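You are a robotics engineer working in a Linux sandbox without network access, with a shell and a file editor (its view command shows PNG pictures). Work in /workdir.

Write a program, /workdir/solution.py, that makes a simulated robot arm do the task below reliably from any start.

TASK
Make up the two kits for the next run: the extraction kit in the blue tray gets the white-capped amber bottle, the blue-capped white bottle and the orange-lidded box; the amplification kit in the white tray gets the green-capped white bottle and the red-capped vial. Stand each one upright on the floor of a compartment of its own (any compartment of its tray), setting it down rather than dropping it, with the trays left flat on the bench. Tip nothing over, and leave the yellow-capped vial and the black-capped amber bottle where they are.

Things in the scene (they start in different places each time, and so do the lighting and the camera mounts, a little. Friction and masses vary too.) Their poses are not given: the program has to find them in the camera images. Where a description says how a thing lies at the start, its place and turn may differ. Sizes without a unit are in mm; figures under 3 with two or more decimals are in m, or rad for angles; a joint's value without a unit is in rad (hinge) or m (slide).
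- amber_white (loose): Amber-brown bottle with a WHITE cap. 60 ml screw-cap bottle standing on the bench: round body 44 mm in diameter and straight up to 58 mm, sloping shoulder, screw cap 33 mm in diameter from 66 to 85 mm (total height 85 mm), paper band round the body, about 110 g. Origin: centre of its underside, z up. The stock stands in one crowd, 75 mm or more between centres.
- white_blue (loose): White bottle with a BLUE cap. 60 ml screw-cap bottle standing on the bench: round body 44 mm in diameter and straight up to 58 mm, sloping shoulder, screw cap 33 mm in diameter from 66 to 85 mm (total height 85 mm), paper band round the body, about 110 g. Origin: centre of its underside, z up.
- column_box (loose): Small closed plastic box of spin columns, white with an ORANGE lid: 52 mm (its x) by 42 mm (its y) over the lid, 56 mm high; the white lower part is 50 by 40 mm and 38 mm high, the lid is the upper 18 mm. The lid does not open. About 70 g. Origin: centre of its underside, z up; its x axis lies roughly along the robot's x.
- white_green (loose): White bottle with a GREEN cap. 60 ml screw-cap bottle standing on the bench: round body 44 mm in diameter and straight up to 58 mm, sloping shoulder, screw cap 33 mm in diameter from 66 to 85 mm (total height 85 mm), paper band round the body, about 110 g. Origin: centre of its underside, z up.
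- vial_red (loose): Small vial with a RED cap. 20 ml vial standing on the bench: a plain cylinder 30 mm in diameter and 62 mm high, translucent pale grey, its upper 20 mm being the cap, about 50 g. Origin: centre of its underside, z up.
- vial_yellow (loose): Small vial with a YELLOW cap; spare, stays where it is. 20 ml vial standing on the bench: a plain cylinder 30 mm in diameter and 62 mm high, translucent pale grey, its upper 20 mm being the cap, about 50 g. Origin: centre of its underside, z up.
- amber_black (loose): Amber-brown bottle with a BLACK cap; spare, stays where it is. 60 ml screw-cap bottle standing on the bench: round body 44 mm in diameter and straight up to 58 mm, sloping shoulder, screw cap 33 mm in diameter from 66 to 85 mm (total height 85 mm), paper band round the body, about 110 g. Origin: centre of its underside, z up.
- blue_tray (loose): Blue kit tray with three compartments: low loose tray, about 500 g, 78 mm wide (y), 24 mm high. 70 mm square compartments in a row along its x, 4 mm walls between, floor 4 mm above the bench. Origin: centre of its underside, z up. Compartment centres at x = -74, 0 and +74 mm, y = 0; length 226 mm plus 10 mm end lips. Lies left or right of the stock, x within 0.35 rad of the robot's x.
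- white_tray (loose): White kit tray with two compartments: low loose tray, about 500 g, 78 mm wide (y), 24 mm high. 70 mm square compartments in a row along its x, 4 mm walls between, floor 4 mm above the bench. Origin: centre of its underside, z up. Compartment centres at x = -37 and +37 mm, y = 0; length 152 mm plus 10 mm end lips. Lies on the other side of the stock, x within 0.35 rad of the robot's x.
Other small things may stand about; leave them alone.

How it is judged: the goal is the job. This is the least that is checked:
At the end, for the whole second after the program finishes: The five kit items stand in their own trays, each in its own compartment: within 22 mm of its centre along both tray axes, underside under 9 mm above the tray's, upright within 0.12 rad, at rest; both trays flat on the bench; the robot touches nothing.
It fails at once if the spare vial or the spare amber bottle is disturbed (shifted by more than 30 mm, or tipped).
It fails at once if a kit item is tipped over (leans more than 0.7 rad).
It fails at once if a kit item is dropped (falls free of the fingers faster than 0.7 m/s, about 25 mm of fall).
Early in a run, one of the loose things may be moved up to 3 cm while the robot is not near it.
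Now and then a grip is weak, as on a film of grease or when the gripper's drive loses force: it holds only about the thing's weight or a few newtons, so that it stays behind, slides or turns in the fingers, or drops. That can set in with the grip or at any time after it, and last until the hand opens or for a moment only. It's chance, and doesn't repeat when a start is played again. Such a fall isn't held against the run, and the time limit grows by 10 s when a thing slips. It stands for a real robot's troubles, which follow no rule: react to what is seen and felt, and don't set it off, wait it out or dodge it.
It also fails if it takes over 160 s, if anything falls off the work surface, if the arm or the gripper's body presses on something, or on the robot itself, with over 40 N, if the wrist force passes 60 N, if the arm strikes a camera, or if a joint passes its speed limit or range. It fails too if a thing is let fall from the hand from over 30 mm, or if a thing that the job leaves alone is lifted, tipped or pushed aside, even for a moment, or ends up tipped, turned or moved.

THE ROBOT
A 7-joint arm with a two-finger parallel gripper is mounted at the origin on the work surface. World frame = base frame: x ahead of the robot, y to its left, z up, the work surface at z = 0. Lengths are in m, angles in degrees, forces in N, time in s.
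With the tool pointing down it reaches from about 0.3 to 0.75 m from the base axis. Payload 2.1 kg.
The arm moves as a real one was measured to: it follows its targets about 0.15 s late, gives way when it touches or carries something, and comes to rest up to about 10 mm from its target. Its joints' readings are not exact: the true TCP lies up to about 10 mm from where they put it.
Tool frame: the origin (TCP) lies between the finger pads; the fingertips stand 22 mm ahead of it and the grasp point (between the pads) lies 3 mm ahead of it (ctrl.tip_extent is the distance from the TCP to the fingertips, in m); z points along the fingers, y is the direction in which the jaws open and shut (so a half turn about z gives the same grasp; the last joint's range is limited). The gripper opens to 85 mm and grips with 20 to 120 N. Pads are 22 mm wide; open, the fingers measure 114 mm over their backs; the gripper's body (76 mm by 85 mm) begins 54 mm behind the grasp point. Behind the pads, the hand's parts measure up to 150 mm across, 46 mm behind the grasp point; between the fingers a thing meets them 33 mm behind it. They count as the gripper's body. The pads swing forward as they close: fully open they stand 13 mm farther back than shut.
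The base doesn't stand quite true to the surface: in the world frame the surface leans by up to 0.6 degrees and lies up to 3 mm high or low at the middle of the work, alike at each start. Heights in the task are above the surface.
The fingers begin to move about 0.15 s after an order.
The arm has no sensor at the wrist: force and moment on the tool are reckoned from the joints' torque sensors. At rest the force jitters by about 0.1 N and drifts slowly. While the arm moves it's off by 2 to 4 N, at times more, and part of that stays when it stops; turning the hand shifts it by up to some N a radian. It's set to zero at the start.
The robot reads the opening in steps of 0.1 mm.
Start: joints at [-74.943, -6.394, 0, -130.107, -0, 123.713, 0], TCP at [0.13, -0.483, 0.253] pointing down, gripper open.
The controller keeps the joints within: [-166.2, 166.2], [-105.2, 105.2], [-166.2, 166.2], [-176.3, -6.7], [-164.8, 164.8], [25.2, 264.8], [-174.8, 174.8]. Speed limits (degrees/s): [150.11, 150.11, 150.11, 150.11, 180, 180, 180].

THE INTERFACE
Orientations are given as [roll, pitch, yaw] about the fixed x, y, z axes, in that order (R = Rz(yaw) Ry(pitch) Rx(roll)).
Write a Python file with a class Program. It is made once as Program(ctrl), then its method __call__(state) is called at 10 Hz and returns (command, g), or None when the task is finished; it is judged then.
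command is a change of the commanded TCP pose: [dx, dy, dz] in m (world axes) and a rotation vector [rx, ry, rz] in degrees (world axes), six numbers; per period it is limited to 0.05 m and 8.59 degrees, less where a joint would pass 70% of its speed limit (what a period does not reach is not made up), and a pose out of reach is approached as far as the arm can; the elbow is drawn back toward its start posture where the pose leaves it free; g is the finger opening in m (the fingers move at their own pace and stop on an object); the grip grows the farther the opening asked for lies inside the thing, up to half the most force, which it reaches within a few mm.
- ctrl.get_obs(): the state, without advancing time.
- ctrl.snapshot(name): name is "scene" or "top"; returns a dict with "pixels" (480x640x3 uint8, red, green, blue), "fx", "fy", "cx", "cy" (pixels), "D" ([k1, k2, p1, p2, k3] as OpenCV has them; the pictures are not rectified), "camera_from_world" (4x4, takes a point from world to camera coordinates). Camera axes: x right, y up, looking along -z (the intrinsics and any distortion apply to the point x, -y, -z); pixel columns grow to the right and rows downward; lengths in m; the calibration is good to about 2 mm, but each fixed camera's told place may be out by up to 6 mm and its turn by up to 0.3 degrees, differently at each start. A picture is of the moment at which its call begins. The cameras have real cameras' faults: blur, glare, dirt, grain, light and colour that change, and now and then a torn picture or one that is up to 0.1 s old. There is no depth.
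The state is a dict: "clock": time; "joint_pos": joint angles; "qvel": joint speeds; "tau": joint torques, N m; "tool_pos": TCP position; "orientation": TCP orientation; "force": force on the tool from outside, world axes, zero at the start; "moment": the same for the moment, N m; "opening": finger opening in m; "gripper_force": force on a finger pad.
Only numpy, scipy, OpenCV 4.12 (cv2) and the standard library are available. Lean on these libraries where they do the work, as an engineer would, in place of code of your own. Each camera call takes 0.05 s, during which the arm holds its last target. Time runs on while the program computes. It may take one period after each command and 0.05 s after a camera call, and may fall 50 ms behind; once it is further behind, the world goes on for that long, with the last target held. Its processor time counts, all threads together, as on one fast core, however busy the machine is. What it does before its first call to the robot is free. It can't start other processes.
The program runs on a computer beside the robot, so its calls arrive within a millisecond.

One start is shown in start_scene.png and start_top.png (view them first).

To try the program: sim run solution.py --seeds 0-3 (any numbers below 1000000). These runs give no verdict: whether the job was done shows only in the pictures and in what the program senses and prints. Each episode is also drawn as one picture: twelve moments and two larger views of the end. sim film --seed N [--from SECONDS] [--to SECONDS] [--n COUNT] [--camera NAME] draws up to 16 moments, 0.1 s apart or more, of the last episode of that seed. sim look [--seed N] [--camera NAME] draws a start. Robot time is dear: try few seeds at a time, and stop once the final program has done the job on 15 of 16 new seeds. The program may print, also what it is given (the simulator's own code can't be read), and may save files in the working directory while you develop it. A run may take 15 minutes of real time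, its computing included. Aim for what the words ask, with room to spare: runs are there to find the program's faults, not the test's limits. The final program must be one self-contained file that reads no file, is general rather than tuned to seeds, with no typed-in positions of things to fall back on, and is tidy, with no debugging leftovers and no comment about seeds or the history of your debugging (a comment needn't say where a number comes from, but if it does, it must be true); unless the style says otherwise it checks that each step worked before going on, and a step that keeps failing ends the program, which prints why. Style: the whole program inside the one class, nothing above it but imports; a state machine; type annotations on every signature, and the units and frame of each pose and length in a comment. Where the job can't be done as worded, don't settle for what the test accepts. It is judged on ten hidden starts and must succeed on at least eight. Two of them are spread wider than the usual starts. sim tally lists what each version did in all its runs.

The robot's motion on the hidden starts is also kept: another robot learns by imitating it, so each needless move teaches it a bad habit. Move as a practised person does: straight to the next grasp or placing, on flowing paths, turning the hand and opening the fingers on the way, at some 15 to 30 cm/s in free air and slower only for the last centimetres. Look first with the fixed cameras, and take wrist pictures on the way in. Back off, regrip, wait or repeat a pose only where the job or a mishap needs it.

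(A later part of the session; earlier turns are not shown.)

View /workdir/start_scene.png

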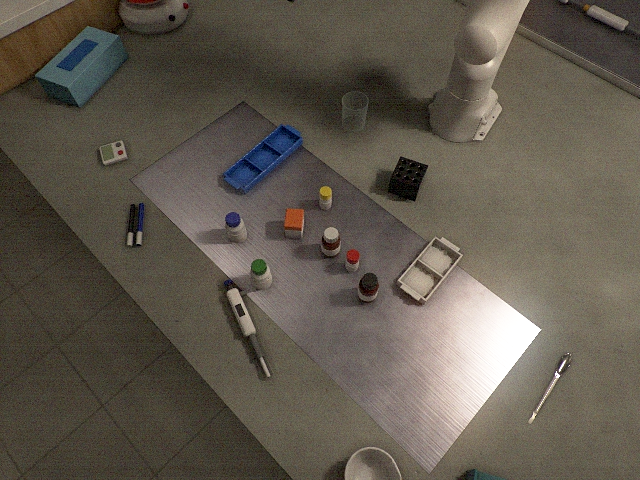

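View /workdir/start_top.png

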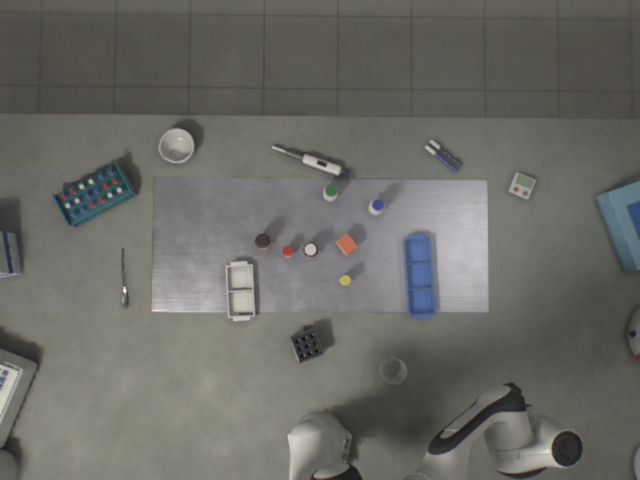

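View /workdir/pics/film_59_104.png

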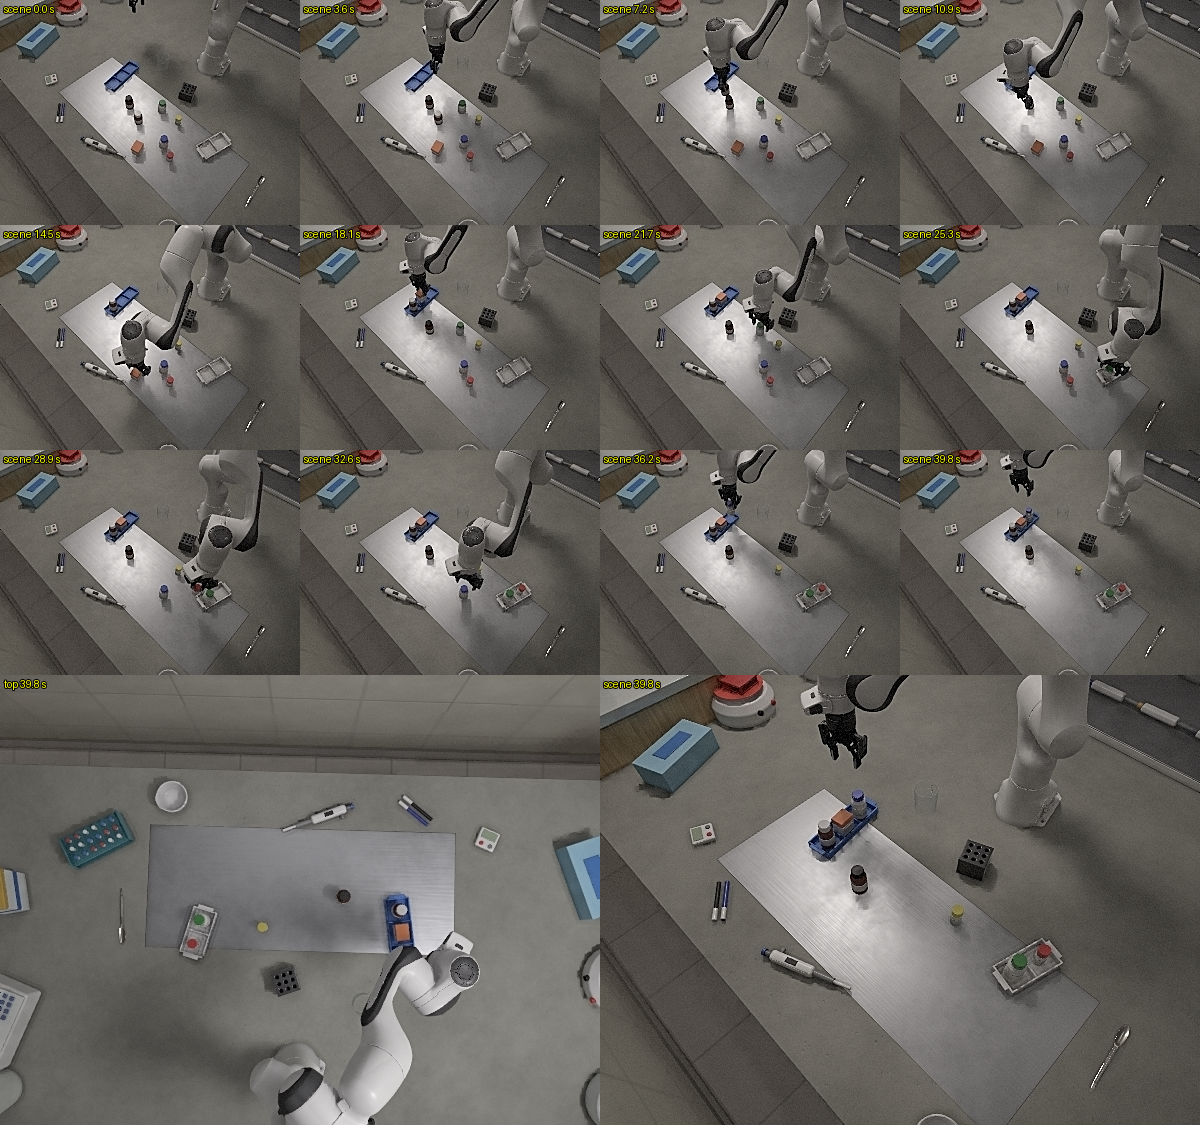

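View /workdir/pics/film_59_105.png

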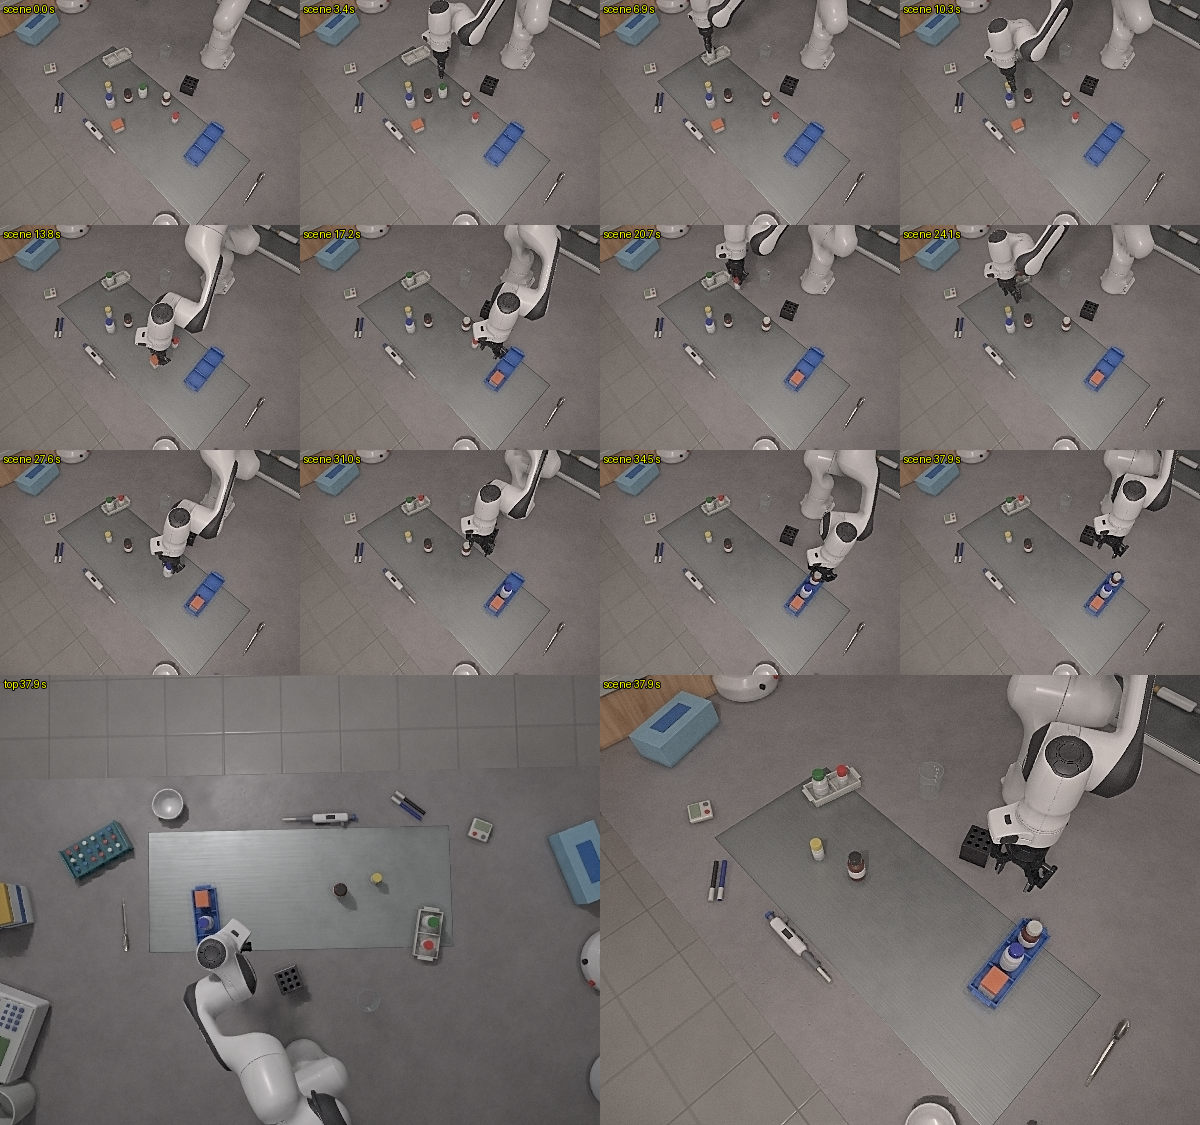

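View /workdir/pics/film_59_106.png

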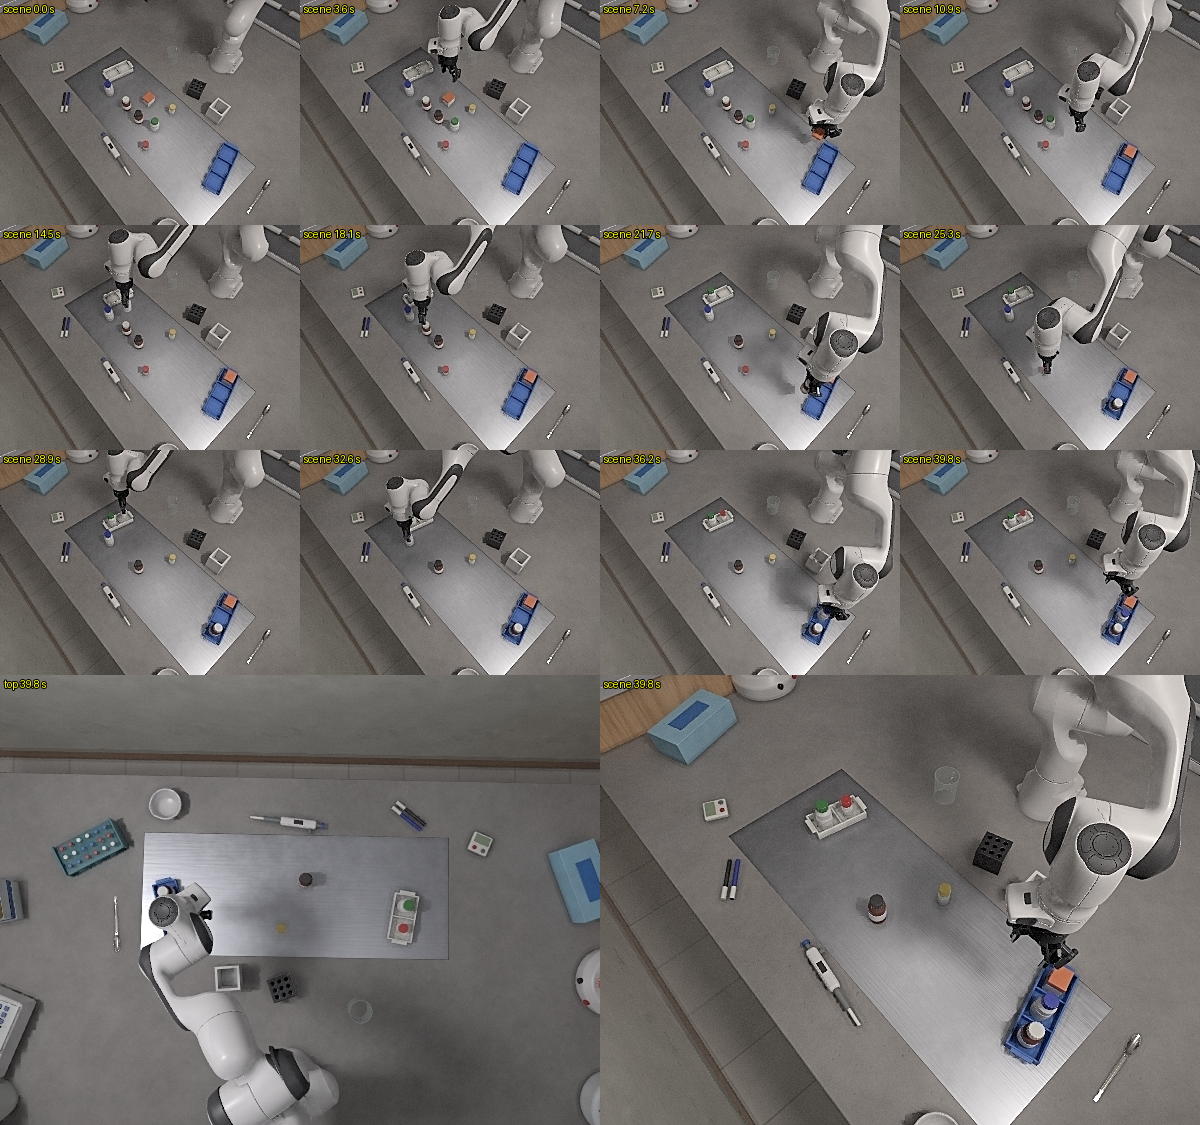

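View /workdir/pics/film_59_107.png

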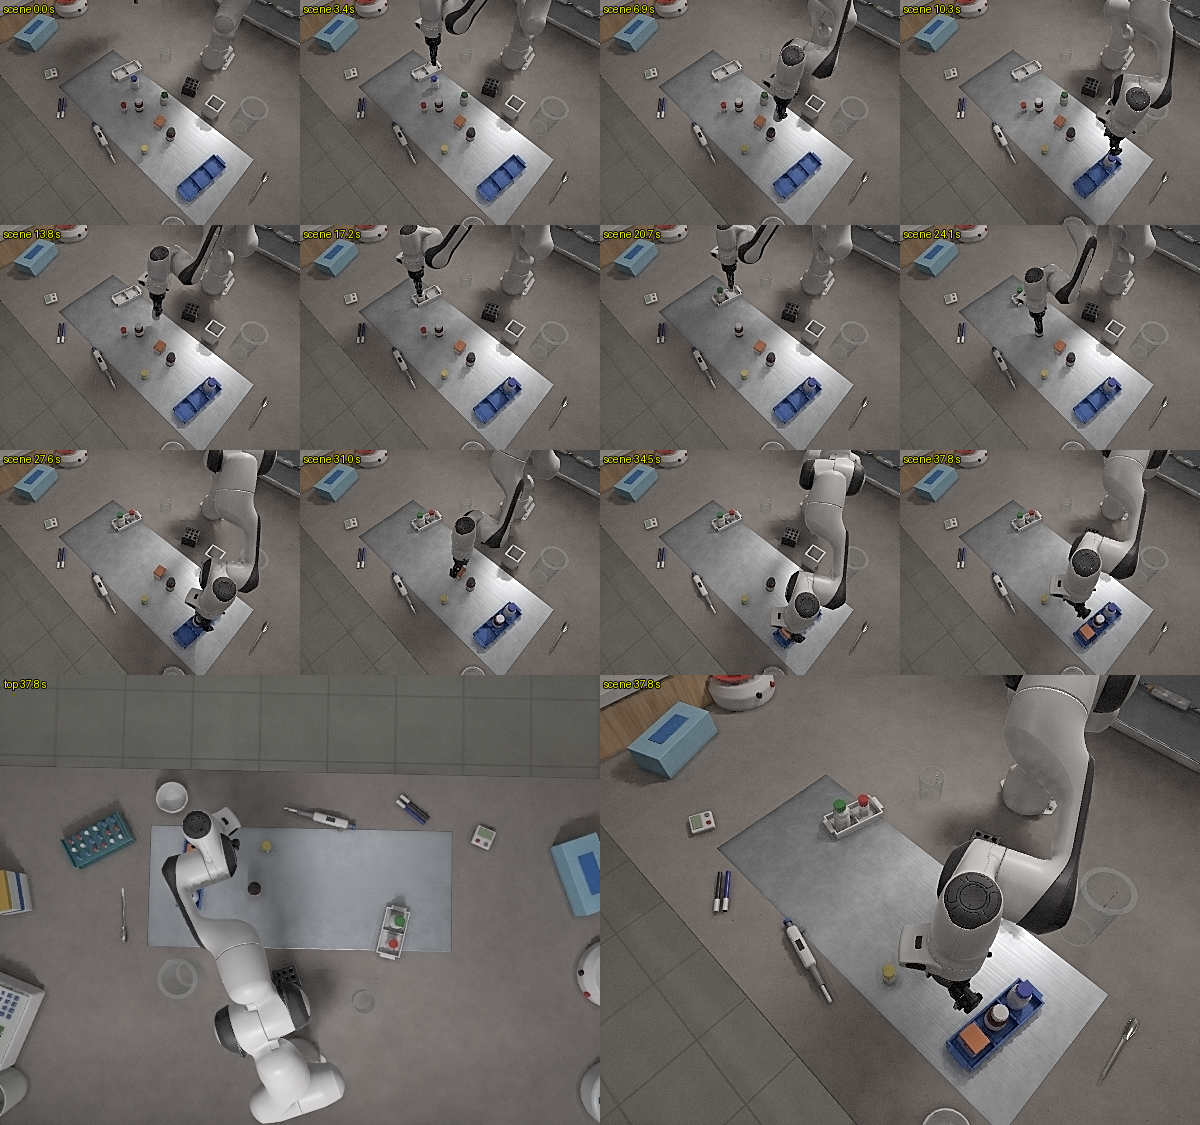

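```bash
cd /workdir && sim run solution.py --seeds 108-111
```

```text
seed 108: ran (34.79 s, 1.29 s of it while the program computed)
  peaks (forces smoothed over 0.04 s; joint_speed as a share of its limit): {'wrist_N': 10.52, 'joint_speed': 0.26}
  printed:
    [  4.1 s] white_blue is 25 mm from where it was
    [ 17.2 s] the grip on vial_red has slipped
    [ 33.4 s] both kits are made up
seed 109: ran (37.64 s, 0.84 s of it while the program computed)
  peaks (forces smoothed over 0.04 s; joint_speed as a share of its limit): {'wrist_N': 7.25, 'joint_speed': 0.57}
  printed:
    [  4.2 s] white_green is 28 mm from where it was
    [ 36.3 s] both kits are made up
seed 110: ran (37.08 s, 1.03 s of it while the program computed)
  peaks (forces smoothed over 0.04 s; joint_speed as a share of its limit): {'wrist_N': 10.75, 'joint_speed': 0.28}
  printed:
    [ 22.7 s] the grip on white_blue has slipped
    [ 35.7 s] both kits are made up
seed 111: ran (40.52 s, 1.22 s of it while the program computed)
  peaks (forces smoothed over 0.04 s; joint_speed as a share of its limit): {'wrist_N': 8.75, 'joint_speed': 0.39}
  printed:
    [  3.6 s] vial_red is 27 mm from where it was
    [ 31.4 s] the grip on column_box has slipped
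    [ 39.2 s] both kits are made up
seed 108 drawn, picture: /workdir/pics/film_63_108.png
seed 109 drawn, picture: /workdir/pics/film_63_109.png
seed 110 drawn, picture: /workdir/pics/film_63_110.png
seed 111 drawn, picture: /workdir/pics/film_63_111.png
4 run
```

View /workdir/pics/film_63_108.png

View /workdir/pics/film_63_109.png

View /workdir/pics/film_63_110.png

View /workdir/pics/film_63_111.png

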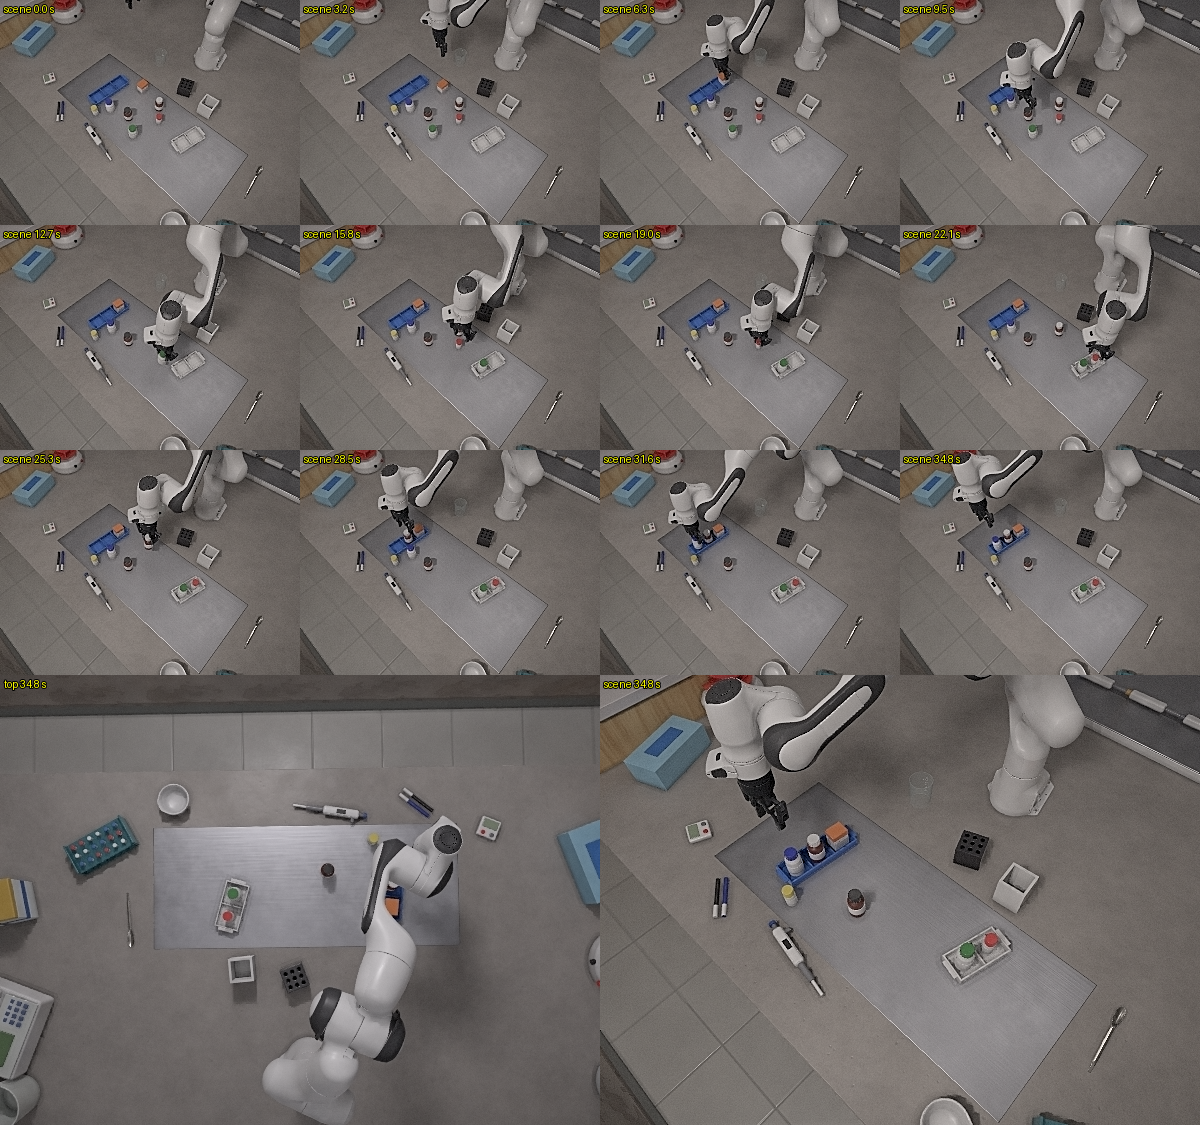

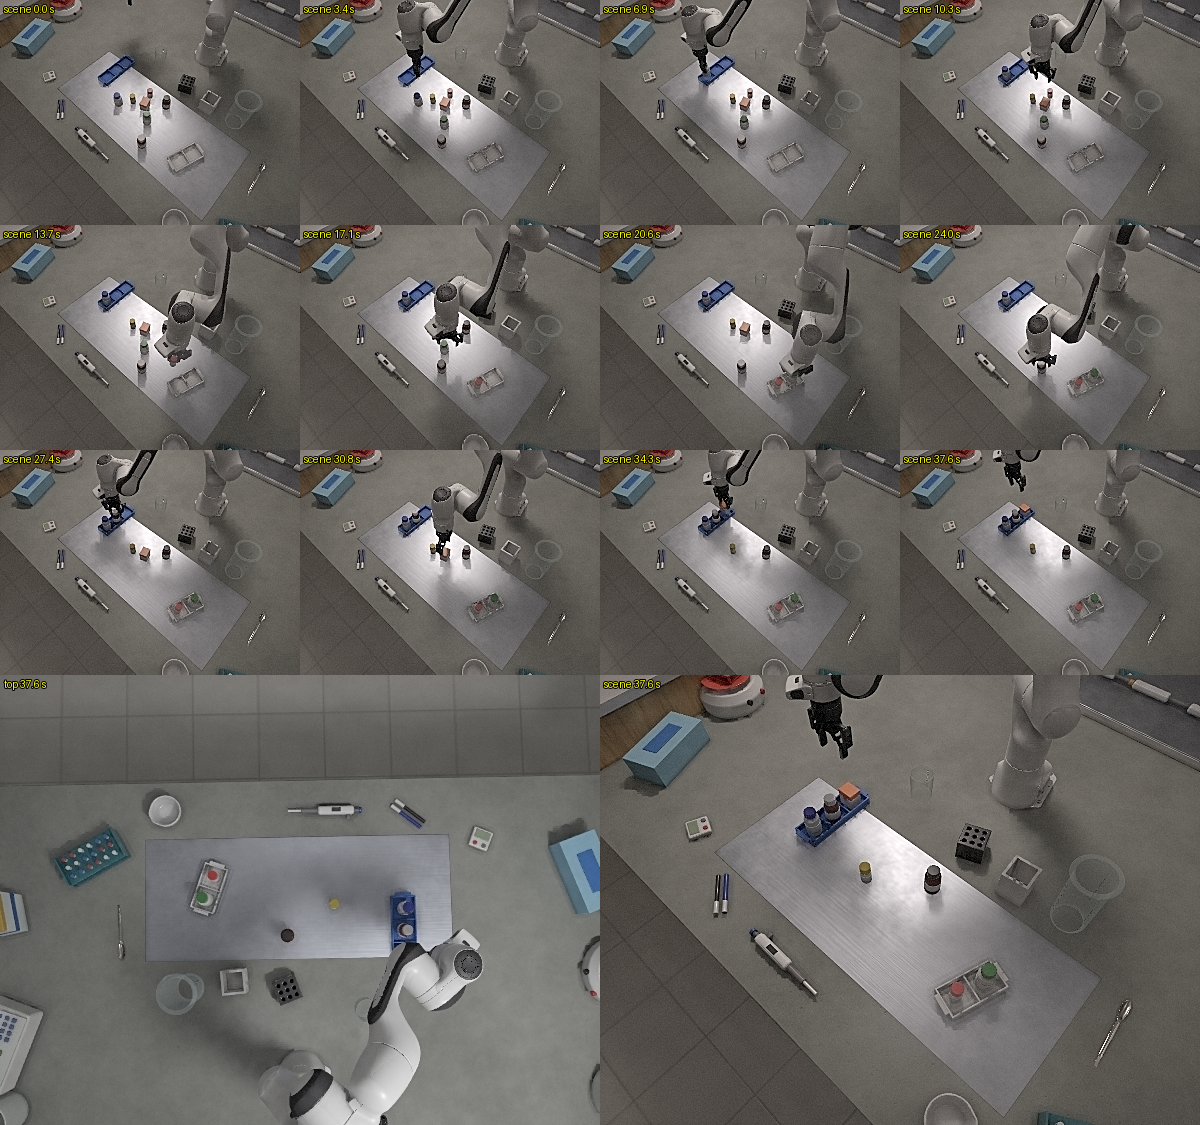

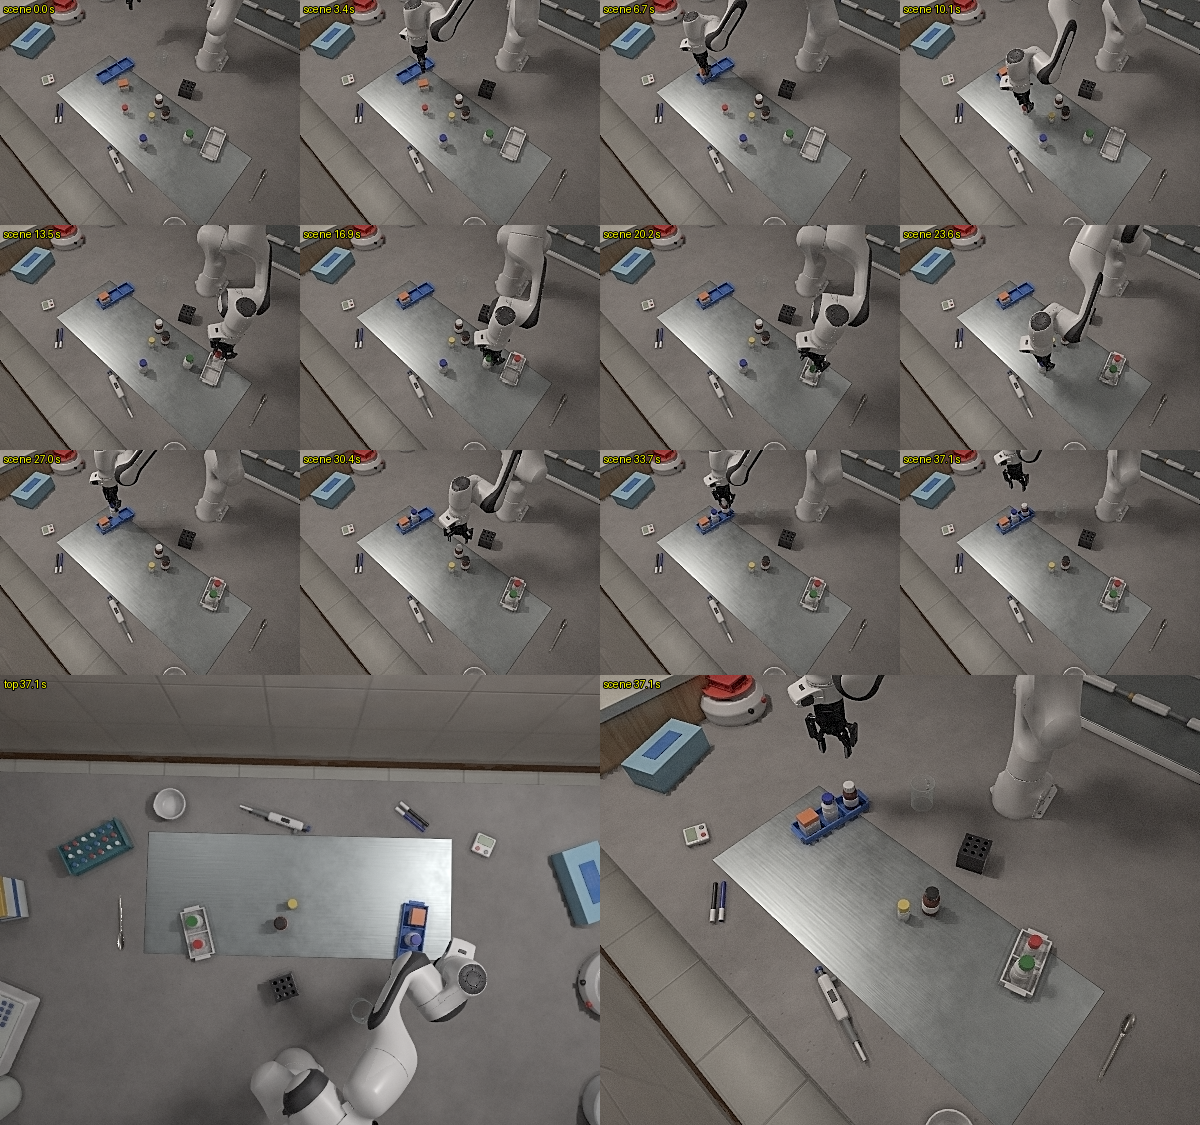

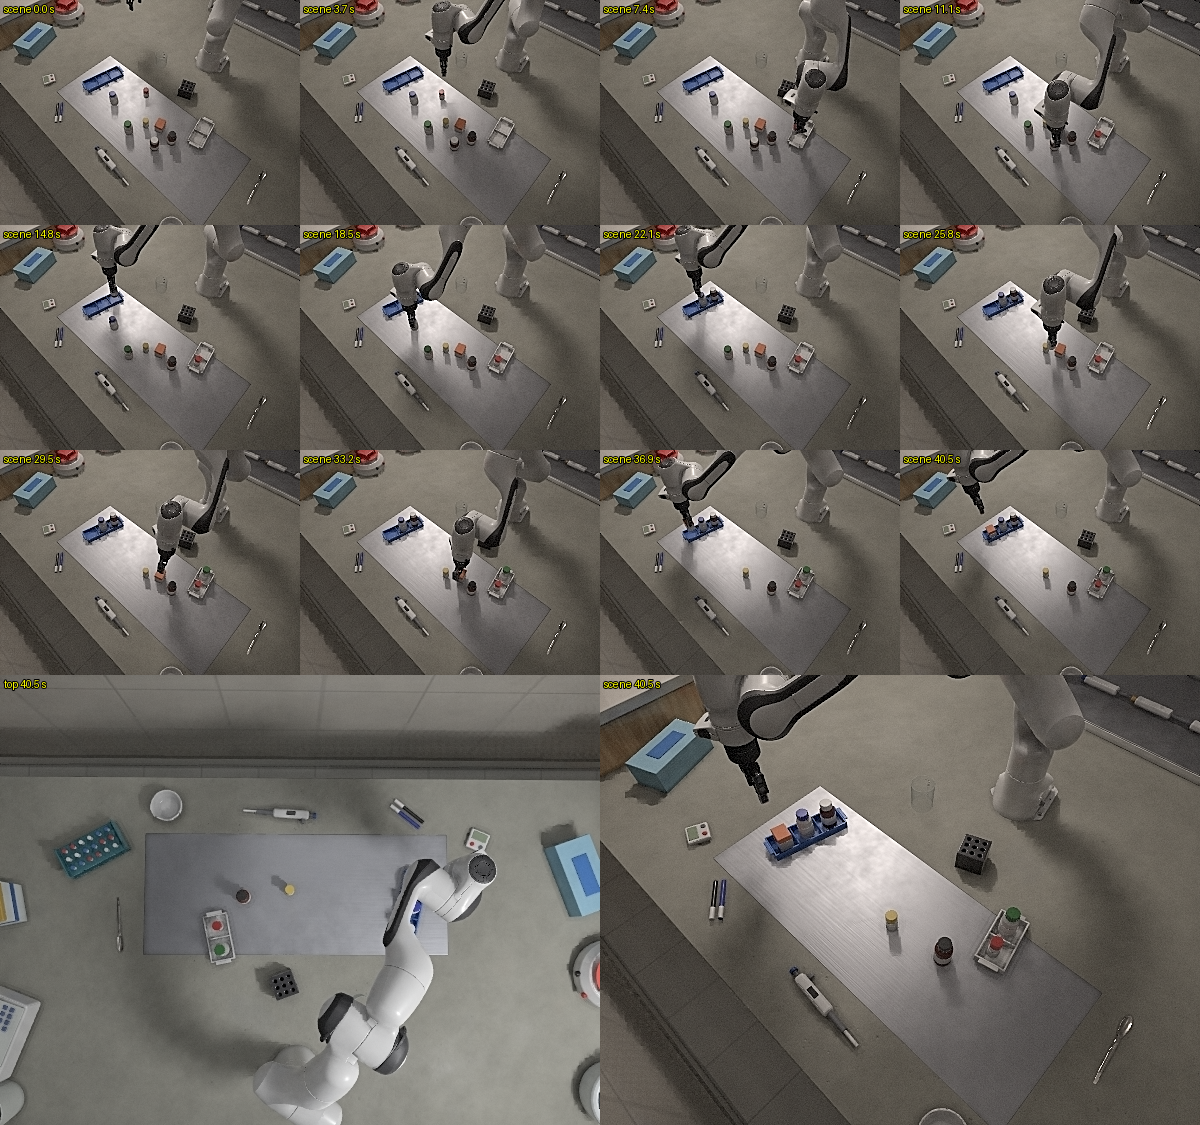

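```bash
cd /workdir && sim run solution.py --seeds 112-115; sim tally | tail -40
```

```text
seed 112: ran (33.47 s, 1.12 s of it while the program computed)
  peaks (forces smoothed over 0.04 s; joint_speed as a share of its limit): {'wrist_N': 9.34, 'joint_speed': 0.24}
  printed:
    [  2.7 s] vial_red is 28 mm from where it was
    [ 32.1 s] both kits are made up
seed 113: ran (36.85 s, 1.05 s of it while the program computed)
  peaks (forces smoothed over 0.04 s; joint_speed as a share of its limit): {'wrist_N': 7.32, 'joint_speed': 0.42}
  printed:
    [  5.0 s] white_tray is 25 mm from where it was
    [ 35.5 s] both kits are made up
seed 114: ran (35.45 s, 0.95 s of it while the program computed)
  peaks (forces smoothed over 0.04 s; joint_speed as a share of its limit): {'wrist_N': 14.15, 'joint_speed': 0.51}
  printed:
    [  4.2 s] white_green is 27 mm from where it was
    [ 34.1 s] both kits are made up
seed 115: ran (37.85 s, 1.1 s of it while the program computed)
  peaks (forces smoothed over 0.04 s; joint_speed as a share of its limit): {'wrist_N': 8.86, 'joint_speed': 0.27}
  printed:
    [  4.0 s] white_green is 17 mm from where it was
    [ 36.5 s] both kits are made up
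seed 112 drawn, picture: /workdir/pics/film_67_112.png
seed 113 drawn, picture: /workdir/pics/film_67_113.png
seed 114 drawn, picture: /workdir/pics/film_67_114.png
seed 115 drawn, picture: /workdir/pics/film_67_115.png
4 run
version 1, probe.py: 16 runs, on seeds 0-15; peak wrist force 0 N, highest fall 0 mm, largest shift of a thing to be left alone 0 mm
version 2, probe2.py: 3 runs, on seeds 0-2; peak wrist force 1 N, highest fall 0 mm, largest shift of a thing to be left alone 0 mm
version 3, probe3.py: 5 runs, on seeds 8-12; peak wrist force 14 N, highest fall 0 mm, largest shift of a thing to be left alone 0 mm
version 4, dev.py: 2 runs, on seeds 0-1; peak wrist force 20 N, highest fall 7 mm, largest shift of a thing to be left alone 0 mm
version 5, dev.py: 4 runs, on seeds 0-3; peak wrist force 24 N, highest fall 0 mm, largest shift of a thing to be left alone 0 mm
version 6, dev.py: 6 runs, on seeds 4-9; peak wrist force 10 N, highest fall 0 mm, largest shift of a thing to be left alone 0 mm
version 7, dev.py: 6 runs, on seeds 6,9-13; peak wrist force 13 N, highest fall 0 mm, largest shift of a thing to be left alone 0 mm
version 8, dev_inj.py: 3 runs, on seeds 14-16; peak wrist force 23 N, highest fall 0 mm, largest shift of a thing to be left alone 0 mm
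version 9, dev_inj.py: 3 runs, on seeds 14-16; peak wrist force 16 N, highest fall 2 mm, largest shift of a thing to be left alone 0 mm
version 10, dev_inj.py: 3 runs, on seeds 17-19; peak wrist force 8 N, highest fall 33 mm, largest shift of a thing to be left alone 0 mm
version 11, solution.py as it stands: 16 runs, on seeds 100-115; peak wrist force 14 N, highest fall 0 mm, largest shift of a thing to be left alone 0 mm
```

View /workdir/pics/film_67_112.png

View /workdir/pics/film_67_113.png

View /workdir/pics/film_67_114.png

View /workdir/pics/film_67_115.png

```bash
cd /workdir && grep -nE 'DBG|pickle|open\(|seed|__import__' solution.py; python3 - <<'EOF'
import ast
t=ast.parse(open('/workdir/solution.py').read())
print([type(n).__name__ for n in t.body])
for n in ast.walk(t):
    if isinstance(n,ast.FunctionDef):
        a=n.args
        bad=[x.arg for x in a.args+([a.kwarg] if a.kwarg else []) if x.annotation is None and x.arg!='self']
        if bad or n.returns is None: print(n.name,bad)
EOF
```

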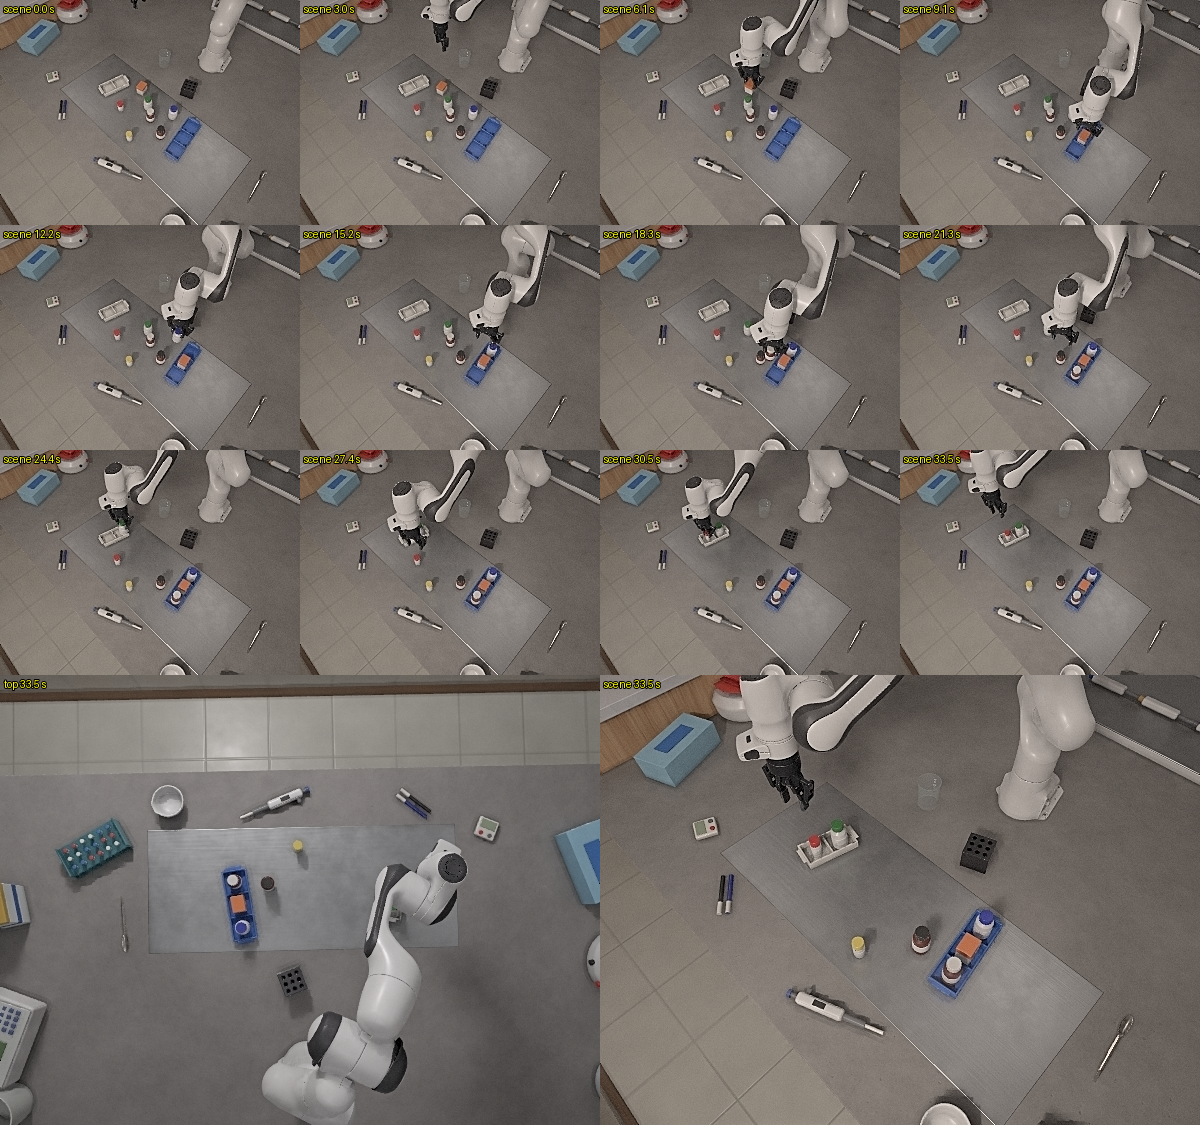

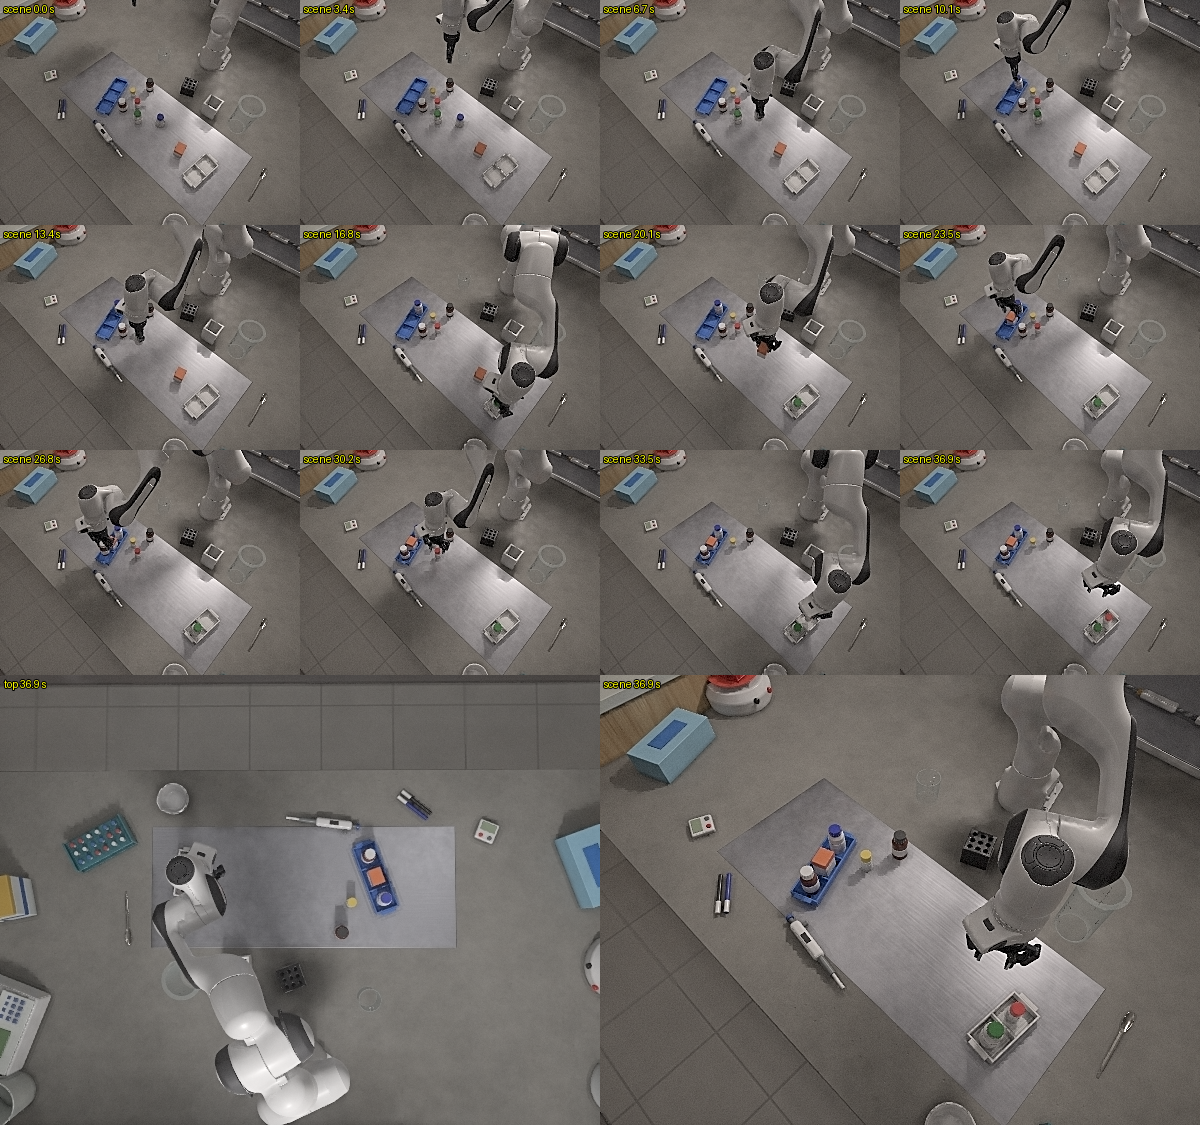

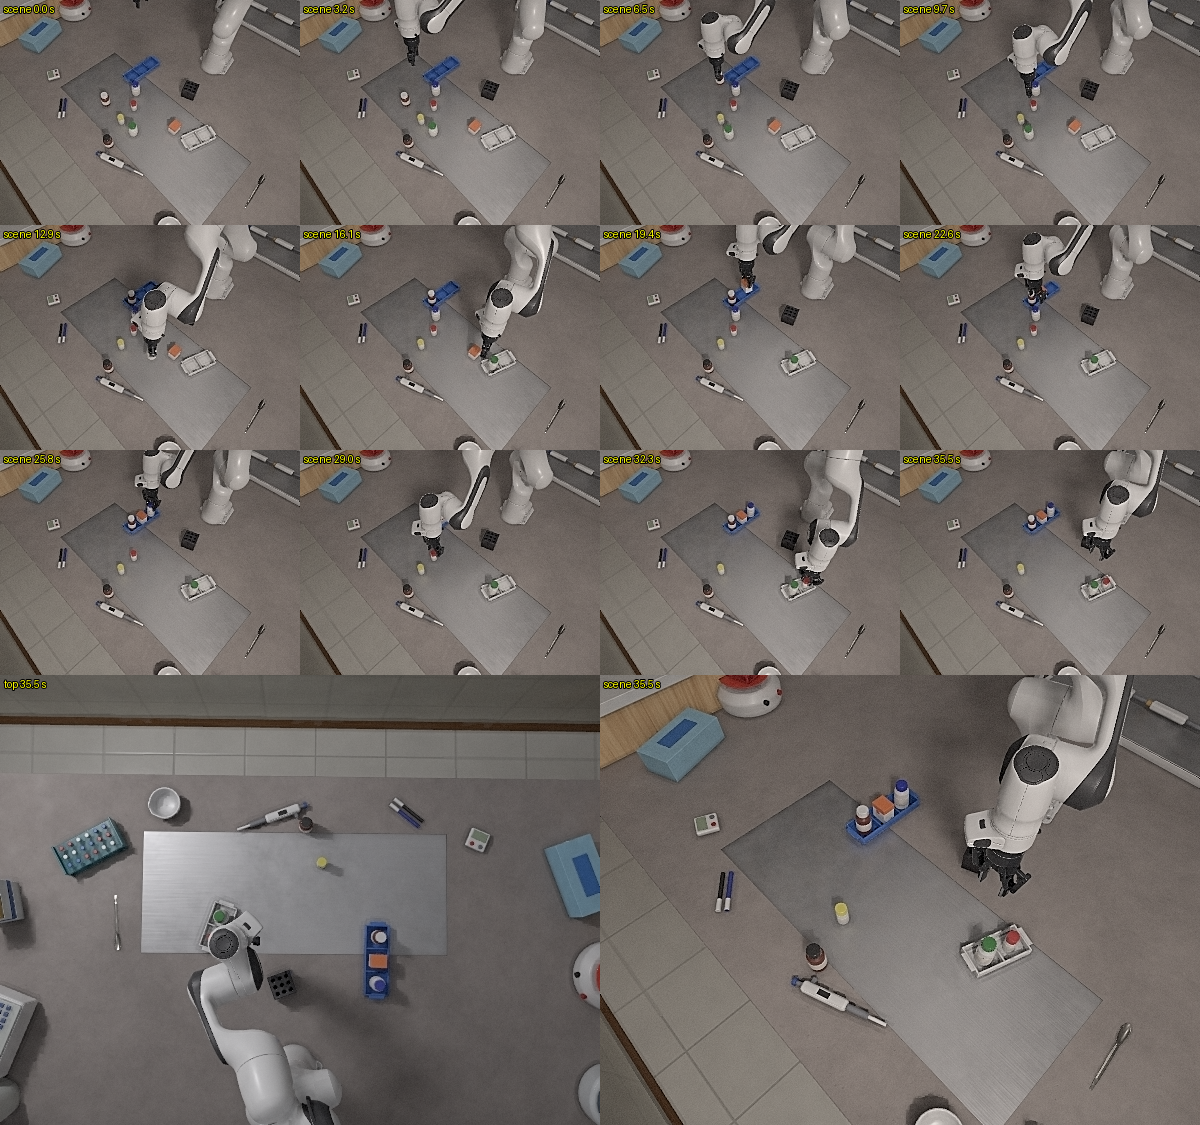

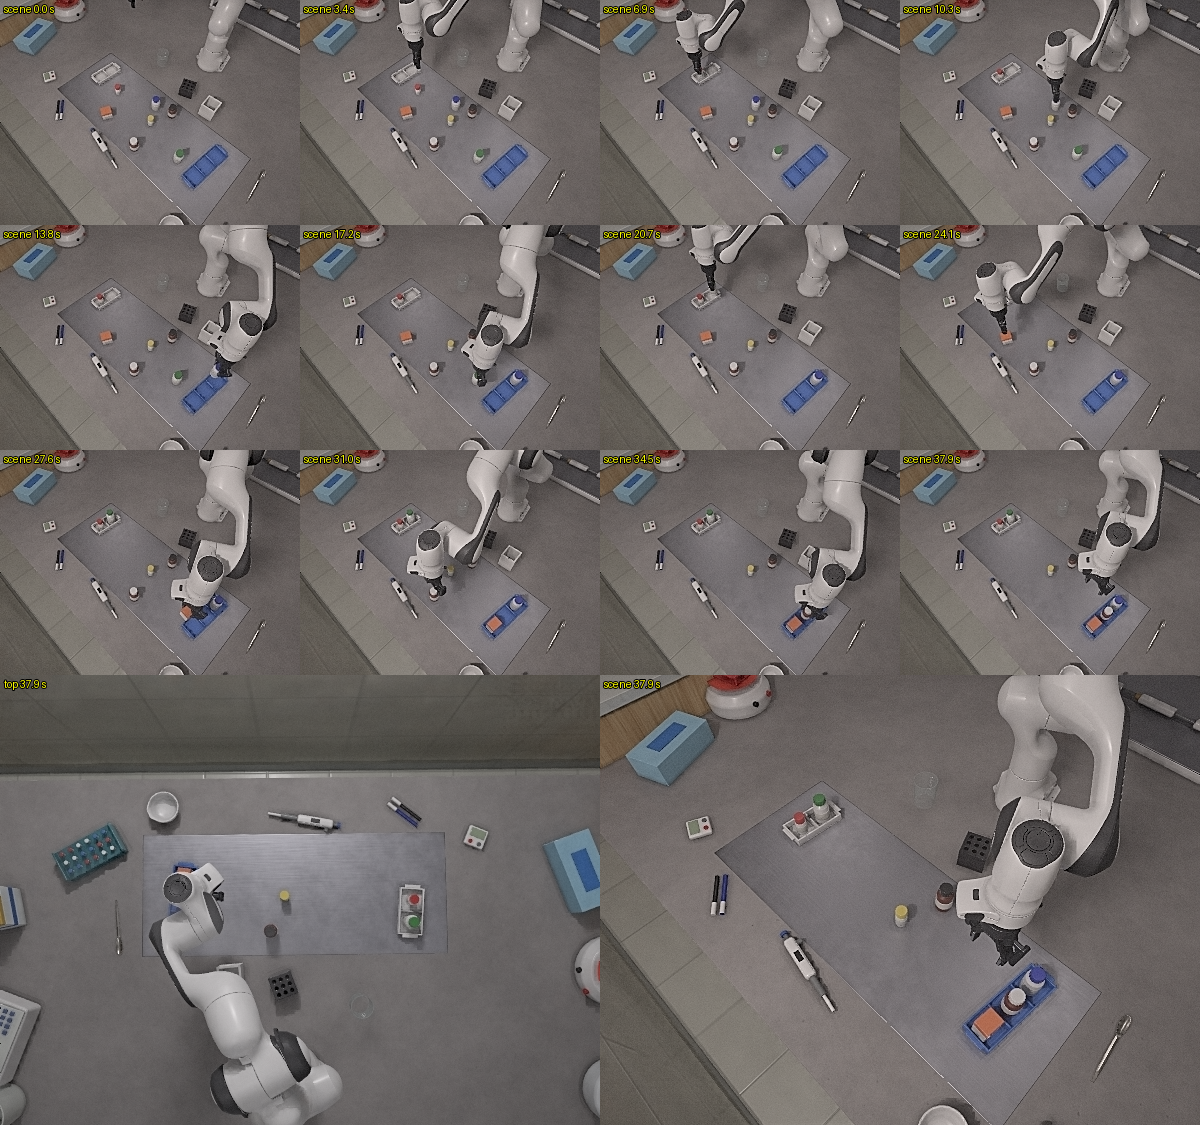

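```text
['Import', 'ImportFrom', 'ImportFrom', 'Import', 'Import', 'ImportFrom', 'ImportFrom', 'ClassDef']
```

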